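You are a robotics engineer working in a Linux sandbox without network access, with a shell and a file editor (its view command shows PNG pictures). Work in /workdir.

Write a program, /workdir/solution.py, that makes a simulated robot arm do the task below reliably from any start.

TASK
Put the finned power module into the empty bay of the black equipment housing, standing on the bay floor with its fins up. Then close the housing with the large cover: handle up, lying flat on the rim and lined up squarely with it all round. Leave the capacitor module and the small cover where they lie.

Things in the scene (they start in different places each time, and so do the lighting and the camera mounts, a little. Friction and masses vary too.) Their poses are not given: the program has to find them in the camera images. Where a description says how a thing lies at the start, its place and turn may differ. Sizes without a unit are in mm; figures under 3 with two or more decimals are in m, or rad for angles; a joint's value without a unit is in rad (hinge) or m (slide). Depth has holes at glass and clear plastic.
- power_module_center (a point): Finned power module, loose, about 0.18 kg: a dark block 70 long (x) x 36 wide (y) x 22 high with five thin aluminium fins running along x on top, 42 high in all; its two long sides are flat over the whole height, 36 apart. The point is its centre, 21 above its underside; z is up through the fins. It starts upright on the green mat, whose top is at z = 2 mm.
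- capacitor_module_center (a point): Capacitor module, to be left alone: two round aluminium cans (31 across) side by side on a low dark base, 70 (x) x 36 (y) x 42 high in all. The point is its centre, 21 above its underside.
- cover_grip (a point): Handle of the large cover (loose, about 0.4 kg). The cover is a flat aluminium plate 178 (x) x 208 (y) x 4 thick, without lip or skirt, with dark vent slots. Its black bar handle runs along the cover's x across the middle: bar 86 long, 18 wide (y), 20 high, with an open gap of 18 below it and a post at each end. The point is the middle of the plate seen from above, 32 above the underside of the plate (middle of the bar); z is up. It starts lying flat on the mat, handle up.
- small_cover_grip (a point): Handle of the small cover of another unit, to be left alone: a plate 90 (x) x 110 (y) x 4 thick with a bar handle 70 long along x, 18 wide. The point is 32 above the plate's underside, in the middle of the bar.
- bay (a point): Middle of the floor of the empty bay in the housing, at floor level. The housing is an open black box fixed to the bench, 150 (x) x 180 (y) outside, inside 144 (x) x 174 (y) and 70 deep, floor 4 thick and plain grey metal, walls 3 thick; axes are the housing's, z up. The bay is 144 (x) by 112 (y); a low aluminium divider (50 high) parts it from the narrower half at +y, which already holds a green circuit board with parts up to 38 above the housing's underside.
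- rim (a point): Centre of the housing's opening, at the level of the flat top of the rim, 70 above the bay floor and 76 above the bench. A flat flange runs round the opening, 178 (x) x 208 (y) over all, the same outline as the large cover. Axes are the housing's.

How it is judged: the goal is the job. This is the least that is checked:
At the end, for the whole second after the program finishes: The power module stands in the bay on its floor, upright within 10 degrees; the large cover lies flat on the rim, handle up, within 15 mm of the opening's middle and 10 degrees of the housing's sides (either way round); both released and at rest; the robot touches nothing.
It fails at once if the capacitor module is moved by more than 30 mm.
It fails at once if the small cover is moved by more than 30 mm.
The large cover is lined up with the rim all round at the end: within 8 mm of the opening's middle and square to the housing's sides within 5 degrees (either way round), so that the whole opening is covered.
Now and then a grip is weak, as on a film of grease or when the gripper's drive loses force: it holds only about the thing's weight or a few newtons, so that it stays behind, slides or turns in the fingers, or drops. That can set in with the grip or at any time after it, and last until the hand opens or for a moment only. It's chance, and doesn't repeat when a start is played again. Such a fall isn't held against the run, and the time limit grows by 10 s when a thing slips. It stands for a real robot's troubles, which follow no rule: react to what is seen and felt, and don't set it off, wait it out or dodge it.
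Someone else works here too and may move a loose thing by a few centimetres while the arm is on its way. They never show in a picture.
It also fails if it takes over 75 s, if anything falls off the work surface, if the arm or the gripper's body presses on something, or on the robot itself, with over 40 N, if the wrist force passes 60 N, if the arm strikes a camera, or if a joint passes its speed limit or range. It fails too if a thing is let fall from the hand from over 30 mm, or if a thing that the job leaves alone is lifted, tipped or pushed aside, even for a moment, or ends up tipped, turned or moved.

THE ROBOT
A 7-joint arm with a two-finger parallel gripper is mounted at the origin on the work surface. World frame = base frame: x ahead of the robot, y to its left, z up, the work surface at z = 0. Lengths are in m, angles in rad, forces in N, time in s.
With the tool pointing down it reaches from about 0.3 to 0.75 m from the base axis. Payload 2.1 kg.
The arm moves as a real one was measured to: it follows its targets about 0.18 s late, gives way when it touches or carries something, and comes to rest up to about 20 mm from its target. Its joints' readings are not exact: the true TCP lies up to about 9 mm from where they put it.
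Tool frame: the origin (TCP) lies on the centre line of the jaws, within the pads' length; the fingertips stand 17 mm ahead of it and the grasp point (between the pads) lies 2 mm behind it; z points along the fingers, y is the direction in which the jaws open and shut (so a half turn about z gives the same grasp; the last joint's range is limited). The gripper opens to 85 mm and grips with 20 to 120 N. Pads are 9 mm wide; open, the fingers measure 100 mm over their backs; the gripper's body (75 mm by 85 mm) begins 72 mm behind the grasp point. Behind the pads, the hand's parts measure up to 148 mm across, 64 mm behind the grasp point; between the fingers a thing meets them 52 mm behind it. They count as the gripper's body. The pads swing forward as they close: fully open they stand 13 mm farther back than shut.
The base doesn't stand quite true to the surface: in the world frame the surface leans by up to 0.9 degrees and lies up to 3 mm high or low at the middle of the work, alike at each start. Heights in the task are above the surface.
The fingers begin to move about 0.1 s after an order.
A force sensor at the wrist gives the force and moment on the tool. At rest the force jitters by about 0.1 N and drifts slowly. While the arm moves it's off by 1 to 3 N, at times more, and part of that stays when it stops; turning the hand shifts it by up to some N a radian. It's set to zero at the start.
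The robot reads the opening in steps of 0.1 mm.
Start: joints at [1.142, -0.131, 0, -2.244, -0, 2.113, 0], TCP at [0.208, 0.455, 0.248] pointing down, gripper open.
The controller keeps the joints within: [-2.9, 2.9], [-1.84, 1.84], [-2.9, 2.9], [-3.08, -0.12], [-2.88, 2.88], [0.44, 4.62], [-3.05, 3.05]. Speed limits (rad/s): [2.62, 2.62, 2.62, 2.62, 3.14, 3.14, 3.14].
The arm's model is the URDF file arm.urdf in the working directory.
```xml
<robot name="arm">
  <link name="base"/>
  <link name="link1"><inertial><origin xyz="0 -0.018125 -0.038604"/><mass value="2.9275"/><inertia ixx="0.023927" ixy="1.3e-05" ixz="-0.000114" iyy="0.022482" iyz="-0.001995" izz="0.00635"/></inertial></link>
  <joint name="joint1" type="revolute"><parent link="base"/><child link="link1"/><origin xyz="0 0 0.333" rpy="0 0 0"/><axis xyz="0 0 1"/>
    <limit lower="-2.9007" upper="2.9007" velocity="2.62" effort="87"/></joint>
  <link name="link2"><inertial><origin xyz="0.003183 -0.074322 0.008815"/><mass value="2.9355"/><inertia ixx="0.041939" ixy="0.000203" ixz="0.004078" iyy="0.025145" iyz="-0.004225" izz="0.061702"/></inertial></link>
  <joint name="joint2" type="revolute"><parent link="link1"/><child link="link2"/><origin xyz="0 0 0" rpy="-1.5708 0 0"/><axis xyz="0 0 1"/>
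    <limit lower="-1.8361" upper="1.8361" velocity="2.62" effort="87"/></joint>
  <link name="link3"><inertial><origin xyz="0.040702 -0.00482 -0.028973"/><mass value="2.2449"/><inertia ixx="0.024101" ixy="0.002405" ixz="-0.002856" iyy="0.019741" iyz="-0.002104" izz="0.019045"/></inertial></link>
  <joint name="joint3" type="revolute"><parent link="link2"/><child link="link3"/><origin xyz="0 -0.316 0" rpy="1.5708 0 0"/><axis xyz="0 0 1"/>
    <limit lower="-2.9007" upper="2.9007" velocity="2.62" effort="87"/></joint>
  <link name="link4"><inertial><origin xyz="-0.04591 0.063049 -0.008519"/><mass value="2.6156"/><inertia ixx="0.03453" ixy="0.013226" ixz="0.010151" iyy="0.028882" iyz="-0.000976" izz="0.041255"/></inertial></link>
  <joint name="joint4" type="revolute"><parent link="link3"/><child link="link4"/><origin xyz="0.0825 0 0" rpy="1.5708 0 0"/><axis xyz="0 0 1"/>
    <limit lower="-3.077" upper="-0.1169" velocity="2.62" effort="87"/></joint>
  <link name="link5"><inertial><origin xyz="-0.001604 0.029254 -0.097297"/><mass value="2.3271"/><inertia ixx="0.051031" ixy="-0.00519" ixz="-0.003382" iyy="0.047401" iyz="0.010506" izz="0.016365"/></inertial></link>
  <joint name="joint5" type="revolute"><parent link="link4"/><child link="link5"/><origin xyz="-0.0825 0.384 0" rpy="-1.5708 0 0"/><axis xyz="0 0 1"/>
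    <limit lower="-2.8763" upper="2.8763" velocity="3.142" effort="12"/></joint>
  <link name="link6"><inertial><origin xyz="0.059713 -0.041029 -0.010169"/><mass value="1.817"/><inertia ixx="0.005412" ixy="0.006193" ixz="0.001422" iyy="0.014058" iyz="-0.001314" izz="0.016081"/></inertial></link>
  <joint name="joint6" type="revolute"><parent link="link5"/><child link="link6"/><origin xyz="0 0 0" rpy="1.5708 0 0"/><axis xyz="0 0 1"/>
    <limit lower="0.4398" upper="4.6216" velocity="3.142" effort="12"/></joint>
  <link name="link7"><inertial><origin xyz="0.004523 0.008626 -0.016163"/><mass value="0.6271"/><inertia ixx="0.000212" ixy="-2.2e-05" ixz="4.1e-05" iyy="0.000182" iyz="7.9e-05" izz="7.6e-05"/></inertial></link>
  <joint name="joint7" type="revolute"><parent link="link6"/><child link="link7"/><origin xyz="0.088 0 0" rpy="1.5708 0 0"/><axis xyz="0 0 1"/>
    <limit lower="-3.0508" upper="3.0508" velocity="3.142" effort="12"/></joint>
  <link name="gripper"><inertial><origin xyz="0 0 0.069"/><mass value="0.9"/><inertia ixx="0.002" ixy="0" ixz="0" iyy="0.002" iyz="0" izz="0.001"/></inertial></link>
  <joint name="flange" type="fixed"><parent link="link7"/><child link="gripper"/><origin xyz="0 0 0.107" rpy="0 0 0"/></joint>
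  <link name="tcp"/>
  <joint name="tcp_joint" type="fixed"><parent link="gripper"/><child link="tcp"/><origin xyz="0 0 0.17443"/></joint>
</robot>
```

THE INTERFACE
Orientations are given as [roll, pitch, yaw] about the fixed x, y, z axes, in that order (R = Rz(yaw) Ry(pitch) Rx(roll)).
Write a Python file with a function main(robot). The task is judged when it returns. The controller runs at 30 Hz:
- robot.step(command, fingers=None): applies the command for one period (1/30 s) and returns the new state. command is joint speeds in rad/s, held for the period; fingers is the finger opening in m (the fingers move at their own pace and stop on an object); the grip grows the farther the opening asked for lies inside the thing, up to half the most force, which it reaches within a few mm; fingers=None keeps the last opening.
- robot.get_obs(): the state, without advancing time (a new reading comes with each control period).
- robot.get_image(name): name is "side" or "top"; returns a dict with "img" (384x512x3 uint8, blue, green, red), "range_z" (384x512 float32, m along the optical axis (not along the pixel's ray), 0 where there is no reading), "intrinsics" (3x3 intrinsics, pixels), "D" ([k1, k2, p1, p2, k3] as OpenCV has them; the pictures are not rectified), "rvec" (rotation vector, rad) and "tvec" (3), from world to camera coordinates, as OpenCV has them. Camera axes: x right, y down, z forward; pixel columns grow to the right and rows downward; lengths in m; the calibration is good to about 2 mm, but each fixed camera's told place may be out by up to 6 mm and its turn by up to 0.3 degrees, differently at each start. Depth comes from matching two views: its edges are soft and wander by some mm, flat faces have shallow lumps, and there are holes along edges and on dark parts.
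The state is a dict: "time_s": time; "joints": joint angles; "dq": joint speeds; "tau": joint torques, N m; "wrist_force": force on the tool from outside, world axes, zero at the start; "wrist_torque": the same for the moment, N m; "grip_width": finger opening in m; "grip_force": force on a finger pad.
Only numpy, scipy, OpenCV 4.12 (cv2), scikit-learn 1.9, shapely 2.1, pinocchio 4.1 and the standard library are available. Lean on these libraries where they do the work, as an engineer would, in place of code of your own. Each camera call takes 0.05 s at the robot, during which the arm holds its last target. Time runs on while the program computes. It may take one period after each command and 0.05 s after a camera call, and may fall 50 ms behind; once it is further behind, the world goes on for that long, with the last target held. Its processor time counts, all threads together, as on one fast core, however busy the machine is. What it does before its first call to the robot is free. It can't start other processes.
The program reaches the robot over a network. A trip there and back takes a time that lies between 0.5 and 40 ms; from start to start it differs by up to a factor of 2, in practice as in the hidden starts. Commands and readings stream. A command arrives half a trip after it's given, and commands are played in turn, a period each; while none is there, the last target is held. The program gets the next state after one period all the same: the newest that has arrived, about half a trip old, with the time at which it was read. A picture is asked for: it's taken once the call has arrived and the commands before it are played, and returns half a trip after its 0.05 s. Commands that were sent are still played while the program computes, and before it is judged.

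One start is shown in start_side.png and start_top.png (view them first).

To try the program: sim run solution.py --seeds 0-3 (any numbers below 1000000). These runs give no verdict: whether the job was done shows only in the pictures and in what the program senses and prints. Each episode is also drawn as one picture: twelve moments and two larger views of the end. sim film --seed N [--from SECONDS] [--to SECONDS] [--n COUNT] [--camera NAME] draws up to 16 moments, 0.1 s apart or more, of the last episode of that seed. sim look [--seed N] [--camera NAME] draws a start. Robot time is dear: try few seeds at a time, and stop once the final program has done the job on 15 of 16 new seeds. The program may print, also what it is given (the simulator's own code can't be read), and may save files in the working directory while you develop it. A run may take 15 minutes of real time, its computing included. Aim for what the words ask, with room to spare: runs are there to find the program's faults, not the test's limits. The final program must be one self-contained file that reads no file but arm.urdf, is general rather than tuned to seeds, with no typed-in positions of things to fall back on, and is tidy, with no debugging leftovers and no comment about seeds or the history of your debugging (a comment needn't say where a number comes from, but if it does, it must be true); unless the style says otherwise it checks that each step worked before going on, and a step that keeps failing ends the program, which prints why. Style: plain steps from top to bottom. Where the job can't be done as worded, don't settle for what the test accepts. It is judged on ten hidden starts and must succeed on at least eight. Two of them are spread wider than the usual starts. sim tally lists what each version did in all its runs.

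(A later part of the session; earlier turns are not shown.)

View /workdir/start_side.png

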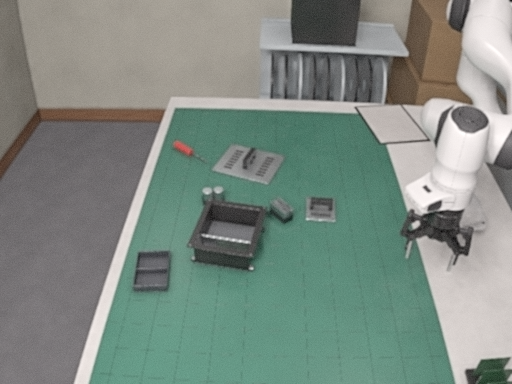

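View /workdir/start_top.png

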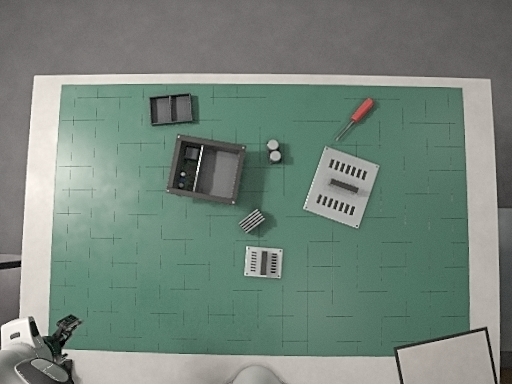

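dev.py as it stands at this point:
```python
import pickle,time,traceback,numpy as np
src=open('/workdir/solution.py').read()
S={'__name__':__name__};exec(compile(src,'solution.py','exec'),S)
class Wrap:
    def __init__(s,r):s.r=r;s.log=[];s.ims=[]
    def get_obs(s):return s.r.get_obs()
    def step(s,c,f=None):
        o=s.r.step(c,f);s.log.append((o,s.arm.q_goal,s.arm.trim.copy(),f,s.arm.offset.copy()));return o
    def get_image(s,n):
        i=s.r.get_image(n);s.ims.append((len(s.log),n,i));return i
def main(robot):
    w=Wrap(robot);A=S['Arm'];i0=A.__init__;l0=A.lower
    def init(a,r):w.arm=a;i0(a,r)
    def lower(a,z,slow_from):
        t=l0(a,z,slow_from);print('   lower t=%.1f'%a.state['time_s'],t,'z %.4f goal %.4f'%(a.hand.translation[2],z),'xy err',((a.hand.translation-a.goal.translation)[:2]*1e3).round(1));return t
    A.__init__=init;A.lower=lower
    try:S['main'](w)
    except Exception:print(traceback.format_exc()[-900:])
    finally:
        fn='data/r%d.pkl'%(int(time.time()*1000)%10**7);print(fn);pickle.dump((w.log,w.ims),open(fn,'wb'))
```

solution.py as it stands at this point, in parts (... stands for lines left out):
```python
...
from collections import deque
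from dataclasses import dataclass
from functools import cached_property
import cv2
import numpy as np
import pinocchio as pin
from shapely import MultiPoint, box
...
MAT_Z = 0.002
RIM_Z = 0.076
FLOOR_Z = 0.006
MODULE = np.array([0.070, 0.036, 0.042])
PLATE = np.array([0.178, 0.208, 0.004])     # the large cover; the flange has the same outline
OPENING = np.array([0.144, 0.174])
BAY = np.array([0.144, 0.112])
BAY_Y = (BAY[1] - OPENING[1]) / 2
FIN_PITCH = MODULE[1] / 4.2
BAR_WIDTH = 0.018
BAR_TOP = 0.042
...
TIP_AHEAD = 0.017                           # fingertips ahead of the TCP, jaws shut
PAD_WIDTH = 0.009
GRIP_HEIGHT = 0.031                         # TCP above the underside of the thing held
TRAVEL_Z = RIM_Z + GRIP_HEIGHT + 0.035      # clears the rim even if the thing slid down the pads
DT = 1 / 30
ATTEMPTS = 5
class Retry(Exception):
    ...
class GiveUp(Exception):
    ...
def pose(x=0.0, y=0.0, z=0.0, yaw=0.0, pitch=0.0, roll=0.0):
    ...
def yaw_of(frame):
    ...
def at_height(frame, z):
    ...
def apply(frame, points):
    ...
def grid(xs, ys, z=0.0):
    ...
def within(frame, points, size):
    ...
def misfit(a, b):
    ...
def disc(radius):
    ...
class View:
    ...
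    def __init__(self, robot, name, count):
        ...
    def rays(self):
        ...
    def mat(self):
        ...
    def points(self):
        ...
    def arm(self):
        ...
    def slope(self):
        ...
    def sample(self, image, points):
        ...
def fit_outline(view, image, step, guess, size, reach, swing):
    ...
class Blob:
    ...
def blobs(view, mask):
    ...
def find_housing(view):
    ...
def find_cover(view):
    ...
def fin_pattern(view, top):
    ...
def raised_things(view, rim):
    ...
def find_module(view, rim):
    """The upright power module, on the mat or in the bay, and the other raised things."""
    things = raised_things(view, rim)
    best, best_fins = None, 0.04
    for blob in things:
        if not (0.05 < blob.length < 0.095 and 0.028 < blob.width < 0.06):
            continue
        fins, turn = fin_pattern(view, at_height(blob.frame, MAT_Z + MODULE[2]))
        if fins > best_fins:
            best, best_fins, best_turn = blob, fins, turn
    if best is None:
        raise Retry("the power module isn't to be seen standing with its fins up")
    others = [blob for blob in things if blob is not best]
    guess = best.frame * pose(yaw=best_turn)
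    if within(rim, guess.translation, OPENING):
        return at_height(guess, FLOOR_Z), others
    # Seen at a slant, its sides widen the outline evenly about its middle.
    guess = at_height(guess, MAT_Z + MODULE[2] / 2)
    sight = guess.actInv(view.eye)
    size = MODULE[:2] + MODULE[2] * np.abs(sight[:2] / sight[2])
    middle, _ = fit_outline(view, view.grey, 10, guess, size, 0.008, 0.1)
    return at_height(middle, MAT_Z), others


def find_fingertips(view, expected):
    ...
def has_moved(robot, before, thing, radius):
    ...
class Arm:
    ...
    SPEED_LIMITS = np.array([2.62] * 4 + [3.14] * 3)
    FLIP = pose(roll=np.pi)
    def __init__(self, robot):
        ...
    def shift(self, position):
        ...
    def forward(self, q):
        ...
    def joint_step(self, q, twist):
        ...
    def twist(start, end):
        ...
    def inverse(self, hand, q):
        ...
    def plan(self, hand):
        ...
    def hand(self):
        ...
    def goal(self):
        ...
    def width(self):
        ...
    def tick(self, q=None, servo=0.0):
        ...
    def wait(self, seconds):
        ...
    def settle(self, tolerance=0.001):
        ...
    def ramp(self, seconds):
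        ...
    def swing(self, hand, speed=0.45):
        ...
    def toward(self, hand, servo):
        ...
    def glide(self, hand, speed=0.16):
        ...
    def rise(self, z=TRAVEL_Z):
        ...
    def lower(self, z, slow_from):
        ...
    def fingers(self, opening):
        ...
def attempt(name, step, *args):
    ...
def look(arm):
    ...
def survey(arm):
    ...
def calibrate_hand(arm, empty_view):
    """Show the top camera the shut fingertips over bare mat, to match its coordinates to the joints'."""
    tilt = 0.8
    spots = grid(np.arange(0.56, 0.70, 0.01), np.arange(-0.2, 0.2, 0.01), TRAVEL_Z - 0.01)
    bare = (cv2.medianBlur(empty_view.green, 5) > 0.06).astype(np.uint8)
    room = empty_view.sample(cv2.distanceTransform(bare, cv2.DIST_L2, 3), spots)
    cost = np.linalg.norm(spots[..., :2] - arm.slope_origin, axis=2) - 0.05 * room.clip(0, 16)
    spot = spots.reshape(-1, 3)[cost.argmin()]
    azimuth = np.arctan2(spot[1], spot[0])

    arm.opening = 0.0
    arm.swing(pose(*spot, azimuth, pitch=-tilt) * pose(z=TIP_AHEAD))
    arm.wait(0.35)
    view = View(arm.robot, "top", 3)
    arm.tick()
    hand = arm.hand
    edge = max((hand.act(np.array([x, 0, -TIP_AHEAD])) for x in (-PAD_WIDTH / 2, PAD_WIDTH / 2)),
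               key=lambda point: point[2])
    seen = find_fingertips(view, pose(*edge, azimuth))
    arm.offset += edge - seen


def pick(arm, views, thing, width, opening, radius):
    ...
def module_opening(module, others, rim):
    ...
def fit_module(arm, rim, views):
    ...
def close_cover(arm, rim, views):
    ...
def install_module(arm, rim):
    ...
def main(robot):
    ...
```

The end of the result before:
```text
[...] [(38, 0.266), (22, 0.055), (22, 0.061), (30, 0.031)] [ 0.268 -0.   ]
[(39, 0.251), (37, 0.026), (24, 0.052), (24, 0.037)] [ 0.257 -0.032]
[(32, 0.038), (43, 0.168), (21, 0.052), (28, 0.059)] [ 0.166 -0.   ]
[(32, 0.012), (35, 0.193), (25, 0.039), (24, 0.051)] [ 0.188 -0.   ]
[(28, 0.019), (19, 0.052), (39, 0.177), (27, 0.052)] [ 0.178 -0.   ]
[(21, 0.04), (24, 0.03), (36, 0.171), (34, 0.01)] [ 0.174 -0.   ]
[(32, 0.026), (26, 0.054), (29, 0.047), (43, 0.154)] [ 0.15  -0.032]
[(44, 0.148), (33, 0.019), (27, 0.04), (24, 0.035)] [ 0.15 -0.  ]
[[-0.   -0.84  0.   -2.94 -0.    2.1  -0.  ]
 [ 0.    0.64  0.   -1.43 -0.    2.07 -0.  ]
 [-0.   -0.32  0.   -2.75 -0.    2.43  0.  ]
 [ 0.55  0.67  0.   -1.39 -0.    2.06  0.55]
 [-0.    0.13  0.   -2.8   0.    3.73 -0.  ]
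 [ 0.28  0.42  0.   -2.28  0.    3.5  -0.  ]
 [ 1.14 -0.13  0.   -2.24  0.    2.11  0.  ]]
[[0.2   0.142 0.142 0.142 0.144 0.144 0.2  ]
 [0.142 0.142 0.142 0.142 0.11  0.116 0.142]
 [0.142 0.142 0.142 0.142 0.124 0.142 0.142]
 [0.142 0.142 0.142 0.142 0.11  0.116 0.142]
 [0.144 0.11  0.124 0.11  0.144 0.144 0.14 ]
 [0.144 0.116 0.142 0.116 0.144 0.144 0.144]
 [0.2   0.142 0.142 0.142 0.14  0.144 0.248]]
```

```bash
cd /workdir; sed -i 's/best_fins = None, 0.04/best_fins = None, 0.05/; s/0.028 < blob.width < 0.06/0.030 < blob.width < 0.06/; s/np.arange(-0.2, 0.2, 0.01), TRAVEL_Z - 0.01)/np.arange(-0.2, 0.2, 0.01), TRAVEL_Z + 0.01)/' solution.py; time sim run dev.py --seeds 0-2
```

```text
seed 0: ran (34.91 s)
  peaks (forces smoothed over 0.04 s; joint_speed as a share of its limit): {'wrist_N': 7.13, 'joint_speed': 0.64}
  printed:
    offset [-0.0038 -0.0032  0.    ] 2.3083
    module [0.713 0.098 0.002] 2.3083
       lower t=5.8 False z 0.0333 goal 0.0330 xy err [-1.  -0.3]
       lower t=11.9 True z 0.0367 goal 0.0293 xy err [ 0.6 -0.5]
    module [ 0.58  -0.319  0.006] 14.7833
     in bay [ 0.0003 -0.0012 -0.07  ]
    cover [-0.0419  0.5608 -0.074 ] 0.648 14.7833
       lower t=19.5 False z 0.0329 goal 0.0330 xy err [ 0.  -0.2]
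       lower t=25.1 True z 0.1076 goal 0.0945 xy err [ 2.7 -2.4]
    held [0.005  0.0027 0.004 ] 0.02 0.07416666666666667
       lower t=28.3 True z 0.1076 goal 0.0945 xy err [ 1.7 -1.1]
    held [ 0.0038 -0.0046  0.004 ] 0.03 0.06675
       lower t=30.6 True z 0.1077 goal 0.0945 xy err [-0.3  0.6]
    held [0.0006 0.0006 0.004 ] 0.004 0.05933333333333333
    cover [0.0002 0.0006 0.    ] 0.007 33.35
    data/r7205808.pkl
seed 1: ran (33.53 s, 0.11 s of it while the program computed)
  peaks (forces smoothed over 0.04 s; joint_speed as a share of its limit): {'wrist_N': 7.25, 'joint_speed': 0.63}
  printed:
    offset [ 0.008 -0.007  0.   ] 2.375
    module [0.47  0.051 0.002] 2.375
       lower t=6.2 False z 0.0332 goal 0.0330 xy err [-0.2 -0.1]
       lower t=11.4 True z 0.0413 goal 0.0343 xy err [-0.2  0.3]
    module [0.568 0.326 0.006] 14.2417
     in bay [ 0.002  0.003 -0.07 ]
    cover [-0.0042 -0.5881 -0.074 ] 0.058 14.2417
       lower t=19.1 False z 0.0326 goal 0.0330 xy err [-0.3 -0.1]
       lower t=25.9 True z 0.1066 goal 0.0975 xy err [ 0.3 -0.3]
    held [0.0022 0.0047 0.004 ] 0.01 0.13866666666666666
       lower t=29.2 True z 0.1066 goal 0.0975 xy err [-0.5 -0.2]
    held [0.    0.    0.004] 0.01 0.13
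    cover [0.0001 0.0007 0.    ] 0.003 31.925
    data/r7197502.pkl
seed 2: ran (38.66 s)
  peaks (forces smoothed over 0.04 s; joint_speed as a share of its limit): {'wrist_N': 6.62, 'joint_speed': 0.64}; upsets: ['power_module was moved 19 mm at 1.4 s']
  printed:
    offset [-0.006 -0.004  0.   ] 2.375
    module [0.618 0.092 0.002] 2.375
    something was moved while the arm was on its way 4.1417
    module [0.636 0.082 0.002] 5.6417
       lower t=10.2 False z 0.0332 goal 0.0330 xy err [-0.3  0. ]
       lower t=15.3 True z 0.0368 goal 0.0294 xy err [ 0.1 -0.3]
    module [0.58  0.295 0.006] 18.1333
     in bay [-0.004  -0.0066 -0.07  ]
    cover [-0.078  -0.5754 -0.074 ] 0.56 18.1333
       lower t=22.8 False z 0.0329 goal 0.0330 xy err [-0.2 -0. ]
       lower t=28.7 True z 0.1086 goal 0.0962 xy err [2.6 1.8]
    held [-0.0022  0.0023  0.004 ] 0.01 0.12133333333333333
       lower t=31.5 True z 0.1087 goal 0.0962 xy err [3.3 1.2]
    held [0.0047 0.0008 0.004 ] 0.002 0.13
       lower t=34.3 True z 0.1086 goal 0.0962 xy err [-0.   0.3]
    held [0.0006 0.0004 0.004 ] 0.006 0.12133333333333333
    cover [-0.001   0.0005  0.    ] 0.009 37.1
    data/r7238381.pkl
seed 0 drawn, picture: /workdir/pics/film_23_0.png
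seed 1 drawn, picture: /workdir/pics/film_23_1.png
seed 2 drawn, picture: /workdir/pics/film_23_2.png
3 run

real	3m12.940s
user	0m0.089s
sys	0m0.031s
```

View /workdir/pics/film_23_0.png

```bash
cd /workdir; cat > lg.py <<'E'
import sys,pickle,numpy as np
from solution import *
np.set_printoptions(suppress=True,linewidth=220)
log,ims=pickle.load(open(sys.argv[1],'rb'))
class R:
    def get_obs(s):return log[0][0]
a=Arm(R());t0,t1,k=map(float,sys.argv[2:5])
for i,(o,q,tr,f,off) in enumerate(log):
    if t0<=o['time_s']<=t1 and i%k==0:
        a.offset=off;h=a.forward(o['joints']);e=a.twist(a.forward(q),h)
        print('%.2f'%o['time_s'],(h.translation*1e3).round(1),'e',(e*1e3).round(1),'trim',(tr*1e3).round(0),'F',o['wrist_force'].round(1),o['wrist_torque'].round(2),'%.1f %.0f'%(o['grip_width']*1e3,o['grip_force']))
E
python lg.py data/r7205808.pkl 19 28.6 3
```

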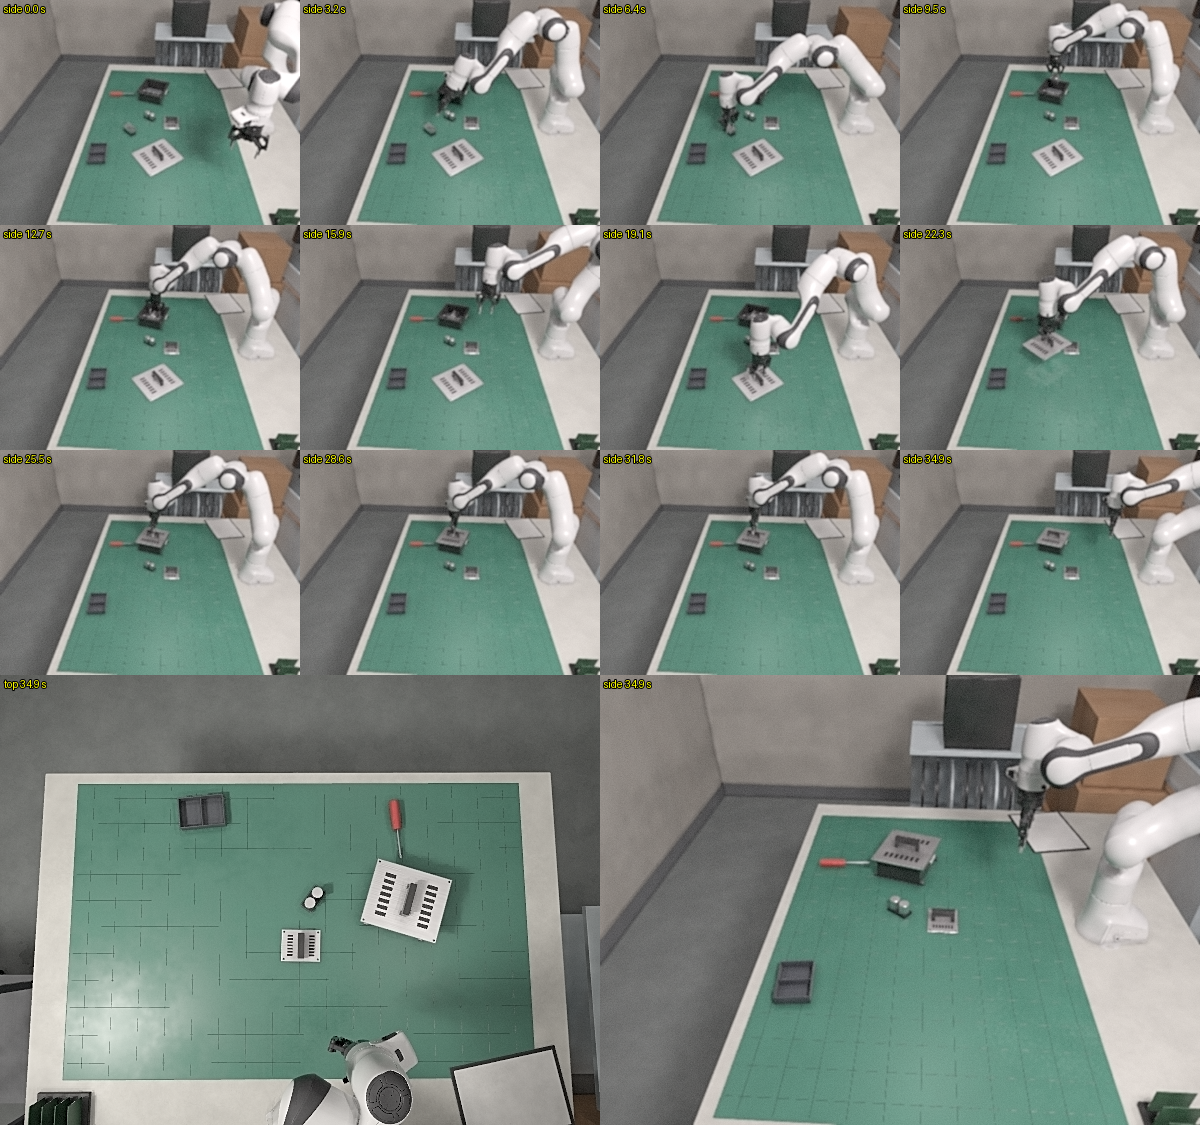

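```text
19.01 [546.6 273.   51.2] e [-0.  -0.1 14.6 -1.  -0.   0.1] trim [  1.  -1.   4.  -7. -14. -12.] F [ 0.3 -1.8 -0.5] [-0.01 -0.11 -0.02] 55.0 0
19.11 [546.3 272.9  43.7] e [-0.3 -0.2 10.1 -1.4  0.8  0.1] trim [  1.  -1.   4.  -6. -14. -13.] F [ 0.2 -1.6 -0.3] [ 0.   -0.1  -0.01] 55.0 0
19.21 [546.2 272.8  38.9] e [-0.4 -0.3  8.4 -1.5  0.8  0.1] trim [  2.  -0.   4.  -5. -15. -13.] F [ 0.2 -1.3 -0. ] [-0.01 -0.1  -0.  ] 55.0 0
19.31 [546.4 272.9  36.2] e [-0.2 -0.2  8.6 -1.  -0.1  0.1] trim [  2.  -0.   4.  -4. -15. -13.] F [ 0.1 -1.4 -0.1] [-0.01 -0.09  0.  ] 55.0 0
19.41 [546.6 273.   34.2] e [-0.  -0.1  9.7 -0.6 -1.   0.1] trim [  2.  -0.   4.  -4. -14. -13.] F [ 0.4 -1.4 -0.1] [-0.02 -0.11 -0.03] 55.0 0
19.61 [546.5 272.9  31.6] e [-0.1 -0.2 -2.1 -0.7 -1.   0.1] trim [  2.  -0.   4.  -4. -13. -13.] F [ 0.8 -1.   0.1] [-0.01 -0.12 -0.01] 55.0 0
19.71 [546.6 273.   31.8] e [ 0.  -0.1 -1.8 -0.4 -1.4  0.1] trim [  2.  -0.   4.  -4. -13. -13.] F [ 0.5 -1.2  0.3] [-0.   -0.1  -0.01] 51.4 0
19.81 [546.7 273.   31.9] e [ 0.  -0.1 -1.8 -0.4 -1.4  0.1] trim [  2.  -0.   4.  -4. -13. -13.] F [ 0.7 -1.2  0.1] [-0.01 -0.12 -0.02] 36.6 0
19.91 [546.9 273.2  32. ] e [ 0.3  0.1 -1.6  0.1 -2.5  0.2] trim [  2.  -0.   4.  -4. -13. -13.] F [ 1.9 -0.8 -0.7] [ 0.07 -0.34 -0.02] 21.6 0
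20.01 [547.4 273.4  32.5] e [ 0.8  0.3 -1.1  0.8 -3.8  0.2] trim [  2.  -0.   4.  -4. -13. -13.] F [-2.  -2.3  5.5] [-0.28  0.52 -0.01] 16.2 62
20.11 [547.4 273.4  32.5] e [ 0.8  0.3 -1.1  0.8 -3.8  0.2] trim [  2.  -0.   4.  -4. -13. -13.] F [ 0.2 -1.5 -1.5] [-0.05  0.01  0.  ] 16.2 61
20.21 [547.4 273.4  32.5] e [ 0.8  0.3 -3.2  0.8 -3.8  0.2] trim [  1.  -0.   4.  -5. -11. -13.] F [ 0.1 -1.3 -1.6] [-0.06  0.03 -0.01] 16.2 61
20.31 [547.4 273.4  32.5] e [  0.8   0.3 -10.5   0.8  -3.8   0.2] trim [  1.  -1.   4.  -5.  -9. -13.] F [ 0.  -1.3 -1.5] [-0.05  0.02 -0.01] 16.2 61
20.41 [547.4 273.5  32.7] e [  0.8   0.4 -23.7   0.8  -4.    0.2] trim [  0.  -1.   4.  -5.  -7. -13.] F [ 0.2 -1.2 -5.2] [-0.03 -0.08 -0.02] 16.2 61
20.51 [547.1 273.3  34.1] e [  0.5   0.2 -40.4   0.2  -2.6   0.2] trim [  0.  -1.   4.  -6.  -5. -13.] F [ 0.3 -1.4 -6.9] [ 0.01 -0.12 -0.01] 16.2 61
20.61 [546.2 272.9  41.5] e [ -0.4  -0.2 -53.1  -1.9   1.8   0.2] trim [  1.  -0.   4.  -4.  -7. -13.] F [ 0.7 -1.4 -7.7] [-0.01 -0.06 -0.01] 16.2 61
20.71 [546.4 272.9  57.1] e [ -0.2  -0.1 -56.5  -2.9   4.    0.1] trim [  1.  -0.   4.  -2. -11. -13.] F [ 0.5 -1.6 -7.7] [-0.02 -0.07 -0.01] 16.2 61
20.81 [547.9 273.7  78.8] e [  1.3   0.6 -50.   -1.2   0.9   0.1] trim [  1.  -1.   4.  -1. -12. -13.] F [-0.  -1.7 -5.6] [ 0.01 -0.11 -0.  ] 16.2 61
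20.91 [548.8 274.2 101.4] e [  2.2   1.1 -36.8   1.4  -4.    0. ] trim [ -1.  -1.   4.  -3.  -8. -13.] F [ 0.9 -1.6 -5.3] [ 0.01 -0.14 -0.  ] 16.2 61
21.01 [547.7 273.7 119.8] e [  1.    0.6 -21.9   2.4  -5.8   0. ] trim [ -2.  -2.   4.  -5.  -4. -13.] F [-0.  -1.2 -4.3] [-0.   -0.1  -0.01] 16.2 61
21.11 [545.6 272.7 131.2] e [ -1.   -0.4 -10.8   1.5  -3.7   0. ] trim [ -1.  -2.   4.  -6.  -2. -13.] F [ 0.9 -1.4 -3.6] [-0.02 -0.06 -0.01] 16.2 61
21.21 [544.3 272.1 135.1] e [-2.7 -0.4 -6.9  0.3 -1.1 -0.8] trim [ -1.  -2.   4.  -6.  -2. -13.] F [ 0.3 -1.6 -4.3] [-0.02 -0.06 -0.01] 16.2 61
21.31 [543.7 271.8 134.7] e [-4.8  1.8 -7.3 -0.8  1.  -4.1] trim [ -1.  -2.   4.  -6.  -2. -13.] F [ 0.2 -1.2 -5.8] [ 0.02 -0.1   0.01] 16.2 61
21.41 [543.5 271.6 134.4] e [ -8.2   7.1  -7.6  -1.2   1.8 -11.6] trim [ -1.  -2.   4.  -6.  -2. -13.] F [ 0.2 -0.8 -5.3] [ 0.04 -0.09 -0.02] 16.2 61
21.51 [544.1 270.4 134.4] e [-13.   15.1  -7.7  -1.2   1.9 -26.1] trim [ -1.  -2.   4.  -6.  -2. -13.] F [-0.1 -0.4 -5.7] [ 0.12 -0.07 -0.02] 16.2 61
21.61 [546.3 265.9 134.4] e [-18.2  24.1  -7.7  -1.3   1.9 -47.7] trim [ -1.  -2.   4.  -6.  -2. -13.] F [-0.2  0.1 -5.6] [ 0.16 -0.04 -0.01] 16.2 61
21.71 [550.8 256.4 134.3] e [-23.   32.8  -7.8  -1.3   2.  -63.3] trim [ -1.  -2.   4.  -6.  -2. -13.] F [-0.4 -0.3 -5.7] [ 0.17 -0.03 -0.02] 16.2 61
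21.81 [557.5 241.3 134.2] e [-26.9  40.6  -8.   -1.3   2.2 -75.6] trim [ -1.  -2.   4.  -6.  -2. -13.] F [ 0.2  0.1 -5.7] [ 0.16 -0.04 -0.03] 16.2 61
21.91 [566.8 221.  134.1] e [-29.   47.9  -8.1  -1.1   1.6 -86.6] trim [ -1.  -2.   4.  -6.  -2. -13.] F [ 0.1 -0.4 -4.3] [ 0.14 -0.03 -0.01] 16.2 61
22.01 [578.  196.  134.2] e [-29.   55.1  -8.1  -0.6   0.2 -96.3] trim [ -1.  -2.   4.  -6.  -2. -13.] F [ 0.4  0.4 -5.1] [ 0.13 -0.06 -0.01] 16.2 61
22.11 [589.9 166.6 134.3] e [ -27.4   61.7   -8.    -0.4   -1.  -104.6] trim [ -1.  -2.   4.  -6.  -2. -13.] F [ 0.9 -0.9 -5. ] [ 0.13 -0.09 -0.02] 16.2 61
22.21 [601.5 133.  134.4] e [ -24.3   67.3   -7.9   -0.5   -1.9 -111.3] trim [ -1.  -2.   4.  -6.  -2. -13.] F [ 0.9 -0.5 -6.1] [ 0.11 -0.11 -0.01] 16.2 61
22.31 [612.   95.7 134.4] e [ -20.    71.4   -7.9   -0.8   -2.8 -116.1] trim [ -1.  -2.   4.  -6.  -2. -13.] F [ 1.2  0.  -5.2] [ 0.09 -0.13 -0.01] 16.2 61
22.41 [620.4  55.4 134.4] e [ -15.    73.5   -7.9   -1.2   -3.6 -119. ] trim [ -1.  -2.   4.  -6.  -2. -13.] F [ 0.6 -0.8 -5.8] [ 0.05 -0.15 -0.02] 16.2 61
22.51 [626.3  13.1 134.3] e [  -9.6   73.5   -7.9   -1.7   -4.2 -119.9] trim [ -1.  -2.   4.  -6.  -2. -13.] F [ 0.7 -0.8 -4.8] [ 0.03 -0.15 -0.01] 16.2 61
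22.61 [629.1 -29.9 134.2] e [  -4.6   71.4   -8.    -2.3   -4.6 -118.8] trim [ -1.  -2.   4.  -6.  -2. -13.] F [-0.5 -1.5 -4.6] [-0.03 -0.15 -0.01] 16.2 61
22.71 [628.9 -72.5 134.1] e [  -0.2   67.2   -8.    -2.8   -4.7 -115.8] trim [ -1.  -2.   4.  -6.  -2. -13.] F [ 1.5 -1.2 -4.9] [-0.05 -0.15 -0.02] 16.2 61
22.81 [ 626.  -113.2  134.1] e [   3.    61.4   -8.    -3.4   -4.8 -110.6] trim [ -1.  -2.   4.  -6.  -2. -13.] F [ 0.7 -1.6 -6. ] [-0.08 -0.11  0.  ] 16.2 61
22.91 [ 620.7 -150.9  133.9] e [   4.8   54.2   -8.    -3.8   -4.6 -104. ] trim [ -1.  -2.   4.  -6.  -2. -13.] F [ 0.5 -1.3 -4.2] [-0.14 -0.09 -0.02] 16.2 61
23.01 [ 614.  -184.7  133.9] e [  5.3  46.1  -8.   -4.2  -4.4 -95.9] trim [ -1.  -2.   4.  -6.  -2. -13.] F [-0.3 -0.9 -5.7] [-0.15 -0.06 -0.01] 16.2 61
23.11 [ 606.5 -213.9  133.8] e [  4.5  37.5  -8.1  -4.4  -4.  -86.6] trim [ -1.  -2.   4.  -6.  -2. -13.] F [-0.1 -1.4 -5.3] [-0.15 -0.03  0.  ] 16.2 61
23.21 [ 599.3 -238.   133.7] e [  2.7  29.   -8.1  -4.5  -3.6 -76.6] trim [ -1.  -2.   4.  -6.  -2. -13.] F [ 0.1 -1.4 -5.3] [-0.15 -0.02 -0.01] 16.2 61
23.31 [ 592.9 -256.7  133.6] e [  0.4  20.9  -8.1  -4.7  -3.3 -66.5] trim [ -1.  -2.   4.  -6.  -2. -13.] F [-0.2 -1.7 -5.5] [-0.17  0.01 -0.01] 16.2 61
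23.41 [ 587.9 -270.3  133.6] e [ -2.1  13.7  -8.2  -4.7  -2.9 -56.9] trim [ -1.  -2.   4.  -6.  -2. -13.] F [ 0.4 -1.9 -5.3] [-0.15  0.01 -0.02] 16.2 61
23.51 [ 584.6 -279.   133.5] e [ -4.2   7.9  -8.2  -4.7  -2.7 -48.3] trim [ -1.  -2.   4.  -6.  -2. -13.] F [ 0.2 -1.  -5.6] [-0.14  0.01 -0.01] 16.2 61
23.61 [ 582.8 -283.6  133.5] e [ -5.7   4.   -8.2  -4.7  -2.5 -41.5] trim [ -1.  -2.   4.  -6.  -2. -13.] F [ 0.5 -1.5 -5.7] [-0.12  0.   -0.01] 16.2 61
23.71 [ 582.5 -284.8  133.5] e [ -6.    2.8  -8.2  -4.6  -2.4 -37.4] trim [ 1. -2.  7. -4. -1. -2.] F [ 0.3 -1.3 -5.4] [-0.07 -0.01 -0.  ] 16.2 61
23.81 [ 582.8 -284.8  134. ] e [ -5.7   2.9  -7.7  -4.   -1.3 -30.8] trim [ 4. -4. 11. -2. -0. 13.] F [ 0.6 -0.5 -5.9] [ 0.   -0.01 -0.01] 16.2 61
23.91 [ 584.  -285.2  136.4] e [ -4.5   2.5  -5.3  -2.8   1.1 -18.4] trim [ 6. -5. 13. -1. -2. 19.] F [ 0.6 -0.9 -5.9] [-0.    0.   -0.01] 16.2 61
24.01 [ 586.4 -286.3  140.1] e [-2.1  1.3 -1.6 -2.7  1.2 -8.1] trim [ 6. -6. 13. -0. -3. 18.] F [ 0.4 -0.8 -5.3] [-0.02 -0.03 -0.01] 16.2 61
24.11 [ 588.8 -287.5  143.1] e [ 0.3  0.2  2.  -3.8 -1.1 -3.6] trim [ 5. -5. 11.  2. -2. 16.] F [ 1.  -0.6 -5. ] [-0.05 -0.09 -0.02] 16.2 61
24.21 [ 589.6 -288.   143.6] e [ 1.2 -0.4  7.4 -4.4 -2.  -2.3] trim [ 4. -5. 11.  5. -0. 16.] F [ 0.9 -1.  -5. ] [-0.06 -0.09 -0.  ] 16.2 61
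24.31 [ 589.1 -287.7  141.4] e [ 0.6 -0.1 14.7 -2.9  1.  -1.4] trim [ 3. -5. 11.  6. -1. 17.] F [ 0.8 -1.1 -4.8] [-0.03 -0.06 -0.02] 16.2 61
24.41 [ 587.7 -287.1  136.4] e [-0.8  0.6 17.8  0.5  7.9 -0.4] trim [ 4. -5. 11.  5. -6. 17.] F [ 0.6 -0.9 -4.6] [-0.03 -0.08 -0.01] 16.2 61
24.51 [ 586.4 -286.7  128.8] e [-2.1  1.  15.1  4.2 15.5  0.5] trim [  6.  -6.  11.   1. -18.  16.] F [ 0.  -1.  -5.1] [ 0.02  0.01 -0.01] 16.2 61
24.61 [ 587.8 -287.8  120.8] e [-0.7 -0.2 10.   2.9 13.2  0.9] trim [  7.  -6.  11.  -1. -26.  15.] F [ 0.9 -0.7 -5.3] [-0.01 -0.04 -0.01] 16.2 61
24.71 [ 590.5 -289.6  114.2] e [ 2.  -1.9  6.5 -1.1  5.6  0.9] trim [  5.  -4.  11.   1. -27.  15.] F [ 0.4 -1.2 -5.8] [-0.06 -0.12 -0.  ] 16.2 61
24.81 [ 591.5 -290.1  109.6] e [ 3.  -2.5  4.9 -3.3  1.3  0.8] trim [  2.  -2.  11.   4. -24.  15.] F [ 0.5 -0.9 -5.7] [-0.06 -0.13 -0.  ] 16.2 61
24.91 [ 591.  -289.9  107.5] e [ 2.5 -2.3  5.7 -4.  -0.1  1.2] trim [  1.  -1.  11.   6. -24.  14.] F [ 0.3  0.1 -1.3] [-0.23  0.09 -0.  ] 16.2 62
25.01 [ 591.2 -290.1  107.4] e [ 2.7 -2.5  8.6 -4.5 -1.1  1.1] trim [ -0.   0.  11.   9. -22.  13.] F [ 0.2 -0.4 -0.6] [-0.31  0.21 -0.04] 16.2 62
25.11 [ 591.2 -290.   107.2] e [ 2.7 -2.4 -0.1 -4.8 -1.8  1.1] trim [ -1.   1.  11.  10. -22.  13.] F [ 0.3 -0.   1.4] [-0.18  0.24 -0.04] 16.2 62
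25.21 [ 591.2 -290.1  107.9] e [ 2.7 -2.5  0.6 -5.3 -2.7  1.1] trim [ -1.   1.  11.  10. -22.  13.] F [ 0.6 -1.3 -2.8] [-0.31  0.1  -0.02] 16.2 61
25.42 [ 590.8 -290.   108. ] e [ 2.3 -2.3 -0.6 -5.1 -2.5  1.3] trim [ -2.   2.  11.  12. -21.  12.] F [ 1.  -0.8 -3.2] [-0.23 -0.03  0.  ] 16.2 61
25.52 [ 590.8 -289.9  108.1] e [ 2.3 -2.2 -5.6 -5.  -2.5  1.4] trim [ -3.   3.  11.  15. -19.  12.] F [ 0.9 -1.2 -3.8] [-0.28 -0.01  0.03] 16.2 61
25.62 [ 590.5 -289.4  108.7] e [ 2.1 -1.8 -9.9 -3.7 -3.5  0.4] trim [ -4.   4.  11.  16. -18.  11.] F [ 0.8 -1.2 -5.2] [-0.08  0.02  0.01] 16.2 61
25.72 [ 590.2 -288.6  110.3] e [ 1.7 -1.  -9.7 -1.8 -5.6 -1.2] trim [ -5.   4.  11.  17. -14.  13.] F [ 0.3 -0.7 -5.6] [-0.02 -0.02 -0.01] 16.2 61
25.82 [ 589.4 -288.1  112.7] e [ 1.2  0.2 -7.3 -0.9 -5.3 -4.3] trim [ -5.   4.  11.  16. -11.  14.] F [ 0.4 -1.  -5.5] [-0.02 -0.03 -0.02] 16.2 61
25.92 [ 588.6 -287.7  114.8] e [  1.4   3.   -5.1   0.   -3.5 -12.2] trim [ -5.   3.  11.  16. -10.  16.] F [ 0.7 -0.8 -5.4] [-0.03 -0.02 -0.02] 16.2 61
26.02 [ 587.9 -287.7  115.9] e [  1.5   4.9  -4.1   0.8  -2.1 -12.9] trim [-5.  1. 11. 15. -9. 19.] F [ 0.7 -0.6 -5.1] [ 0.02 -0.06 -0.02] 16.2 61
26.12 [ 586.9 -289.2  115.9] e [ 0.6  3.6 -4.1  1.1 -1.5 -3.3] trim [-5. -1. 12. 15. -9. 19.] F [ 1.  -0.8 -5.6] [ 0.01 -0.05 -0.  ] 16.2 61
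26.22 [ 585.3 -292.1  115.8] e [-1.   0.7 -4.1  1.3 -1.1  1.9] trim [-5. -1. 14. 14. -8. 15.] F [ 0.3 -0.7 -5.8] [-0.04 -0.   -0.  ] 16.2 61
26.32 [ 584.  -294.6  116. ] e [-2.4 -1.7 -4.   1.4 -0.8  0.9] trim [-3.  1. 16. 13. -8. 14.] F [ 0.4 -1.4 -5.7] [-0.1   0.01 -0.01] 16.2 61
26.42 [ 583.6 -294.7  116.6] e [-2.8 -1.9 -3.4  1.9 -0.3  0.3] trim [-1.  3. 18. 12. -8. 15.] F [ 0.6 -1.2 -5.7] [-0.07 -0.02 -0.02] 16.2 61
26.52 [ 584.  -293.4  118. ] e [-2.3 -0.6 -1.9  2.7 -0.6  2. ] trim [ 0.  3. 18. 11. -8. 13.] F [ 0.5 -0.6 -5.6] [-0.03 -0.03 -0.01] 16.2 61
26.62 [ 584.8 -291.9  119.7] e [-1.5  1.  -0.3  3.4 -1.8  4.4] trim [ 1.  2. 18.  9. -7. 10.] F [ 0.4 -0.6 -5.5] [-0.01 -0.03 -0.03] 16.2 61
26.72 [ 585.3 -291.2  120.8] e [-1.   1.7  0.8  3.6 -2.7  5.5] trim [ 1.  0. 17.  7. -5.  7.] F [ 0.6 -0.7 -5.4] [-0.02 -0.05 -0.02] 16.2 61
26.82 [ 585.3 -291.1  120.9] e [-1.   1.7  0.9  3.5 -2.8  5.6] trim [ 1. -1. 16.  5. -3.  4.] F [ 0.6 -0.9 -5.6] [-0.03 -0.03  0.  ] 16.2 61
26.92 [ 585.1 -291.   120.8] e [-1.2  1.8  0.9  3.8 -2.2  5.5] trim [ 2. -2. 16.  3. -2.  1.] F [ 0.6 -0.9 -5.6] [-0.05 -0.02 -0.01] 16.2 61
27.02 [ 585.1 -291.   120.8] e [-1.2  1.9  0.9  4.  -2.   5.6] trim [ 3. -3. 15.  1. -2. -2.] F [ 0.7 -1.  -5.5] [-0.04 -0.03 -0.02] 16.2 61
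27.12 [ 585.2 -291.1  121. ] e [-1.1  1.8  1.1  3.9 -2.2  5.6] trim [ 3. -4. 15. -1. -1. -5.] F [ 0.7 -0.8 -5.8] [-0.03 -0.02 -0.01] 16.2 61
27.22 [ 585.5 -291.2  121.4] e [-0.9  1.7  1.4  3.7 -2.4  5.7] trim [ 4. -4. 14. -3.  1. -7.] F [ 0.6 -0.8 -5.7] [-0.04 -0.03 -0.01] 16.2 61
27.32 [ 585.7 -291.3  121.7] e [-0.7  1.6  2.3  3.7 -2.7  5.6] trim [  4.  -5.  13.  -5.   2. -10.] F [ 0.8 -0.7 -5.7] [-0.03 -0.04 -0.02] 16.2 61
27.42 [ 585.8 -291.3  121.8] e [-0.6  1.6  6.8  3.6 -2.7  5.7] trim [  4.  -6.  13.  -7.   4. -13.] F [ 0.7 -0.8 -5.3] [-0.05 -0.06 -0.03] 16.2 61
27.52 [ 585.6 -291.2  120.8] e [-0.7  1.6  9.   4.2 -1.4  5. ] trim [  4.  -7.  13.  -9.   4. -16.] F [ 0.9 -0.5 -4.9] [-0.03 -0.06 -0.01] 16.2 61
27.62 [ 585.  -290.9  118. ] e [-1.3  1.9  9.2  6.1  2.1  2.8] trim [  5.  -8.  13. -12.   2. -17.] F [ 0.6 -0.6 -5.1] [-0.04 -0.06 -0.01] 16.2 61
27.72 [ 584.4 -290.7  114.5] e [-1.9  2.2  8.7  8.2  6.6  0.6] trim [  6.  -9.  13. -17.  -2. -16.] F [ 0.6 -0.6 -5.6] [-0.04 -0.07 -0.01] 16.2 61
27.82 [ 584.1 -290.8  111. ] e [-2.2  2.   8.2  8.6 10.1 -0.2] trim [  8. -10.  13. -22.  -9. -15.] F [ 0.6 -0.6 -5.3] [-0.02 -0.03 -0.  ] 16.2 61
27.92 [ 585.5 -292.1  108.6] e [-0.8  0.8  8.8  4.   6.4 -0. ] trim [  8. -10.  13. -24. -13. -15.] F [ 0.4 -0.6 -3.2] [-0.21  0.04 -0.05] 16.2 61
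28.02 [ 587.7 -293.7  108.1] e [ 1.3 -0.8 11.3 -1.9 -0.5 -0.5] trim [  6.  -9.  13. -20. -10. -15.] F [ 0.4 -0.3 -2.2] [-0.21  0.14 -0.06] 16.2 61
28.12 [ 588.1 -294.   107.8] e [ 1.7 -1.2 14.  -2.9 -1.9 -0.9] trim [  5.  -8.  13. -17.  -7. -14.] F [ 0.4 -0.1 -1.2] [-0.22  0.14 -0.05] 16.2 62
28.22 [ 588.  -294.   107.5] e [ 1.7 -1.1 16.7 -2.7 -1.6 -0.8] trim [  4.  -8.  13. -16.  -7. -14.] F [ 0.5  0.3 -0.3] [-0.2   0.12 -0.05] 16.2 62
28.32 [ 588.  -293.9  107.2] e [ 1.7 -1.1 -0.2 -2.7 -1.5 -0.7] trim [  4.  -7.  13. -16.  -6. -14.] F [0.  0.6 1.2] [-0.19  0.26 -0.06] 16.2 62
28.42 [ 588.6 -294.4  108.2] e [ 2.3 -1.5  0.7 -3.6 -3.1 -0.9] trim [  4.  -7.  13. -16.  -6. -14.] F [-0.  -0.7 -2.8] [-0.17  0.14 -0.05] 16.2 61
```

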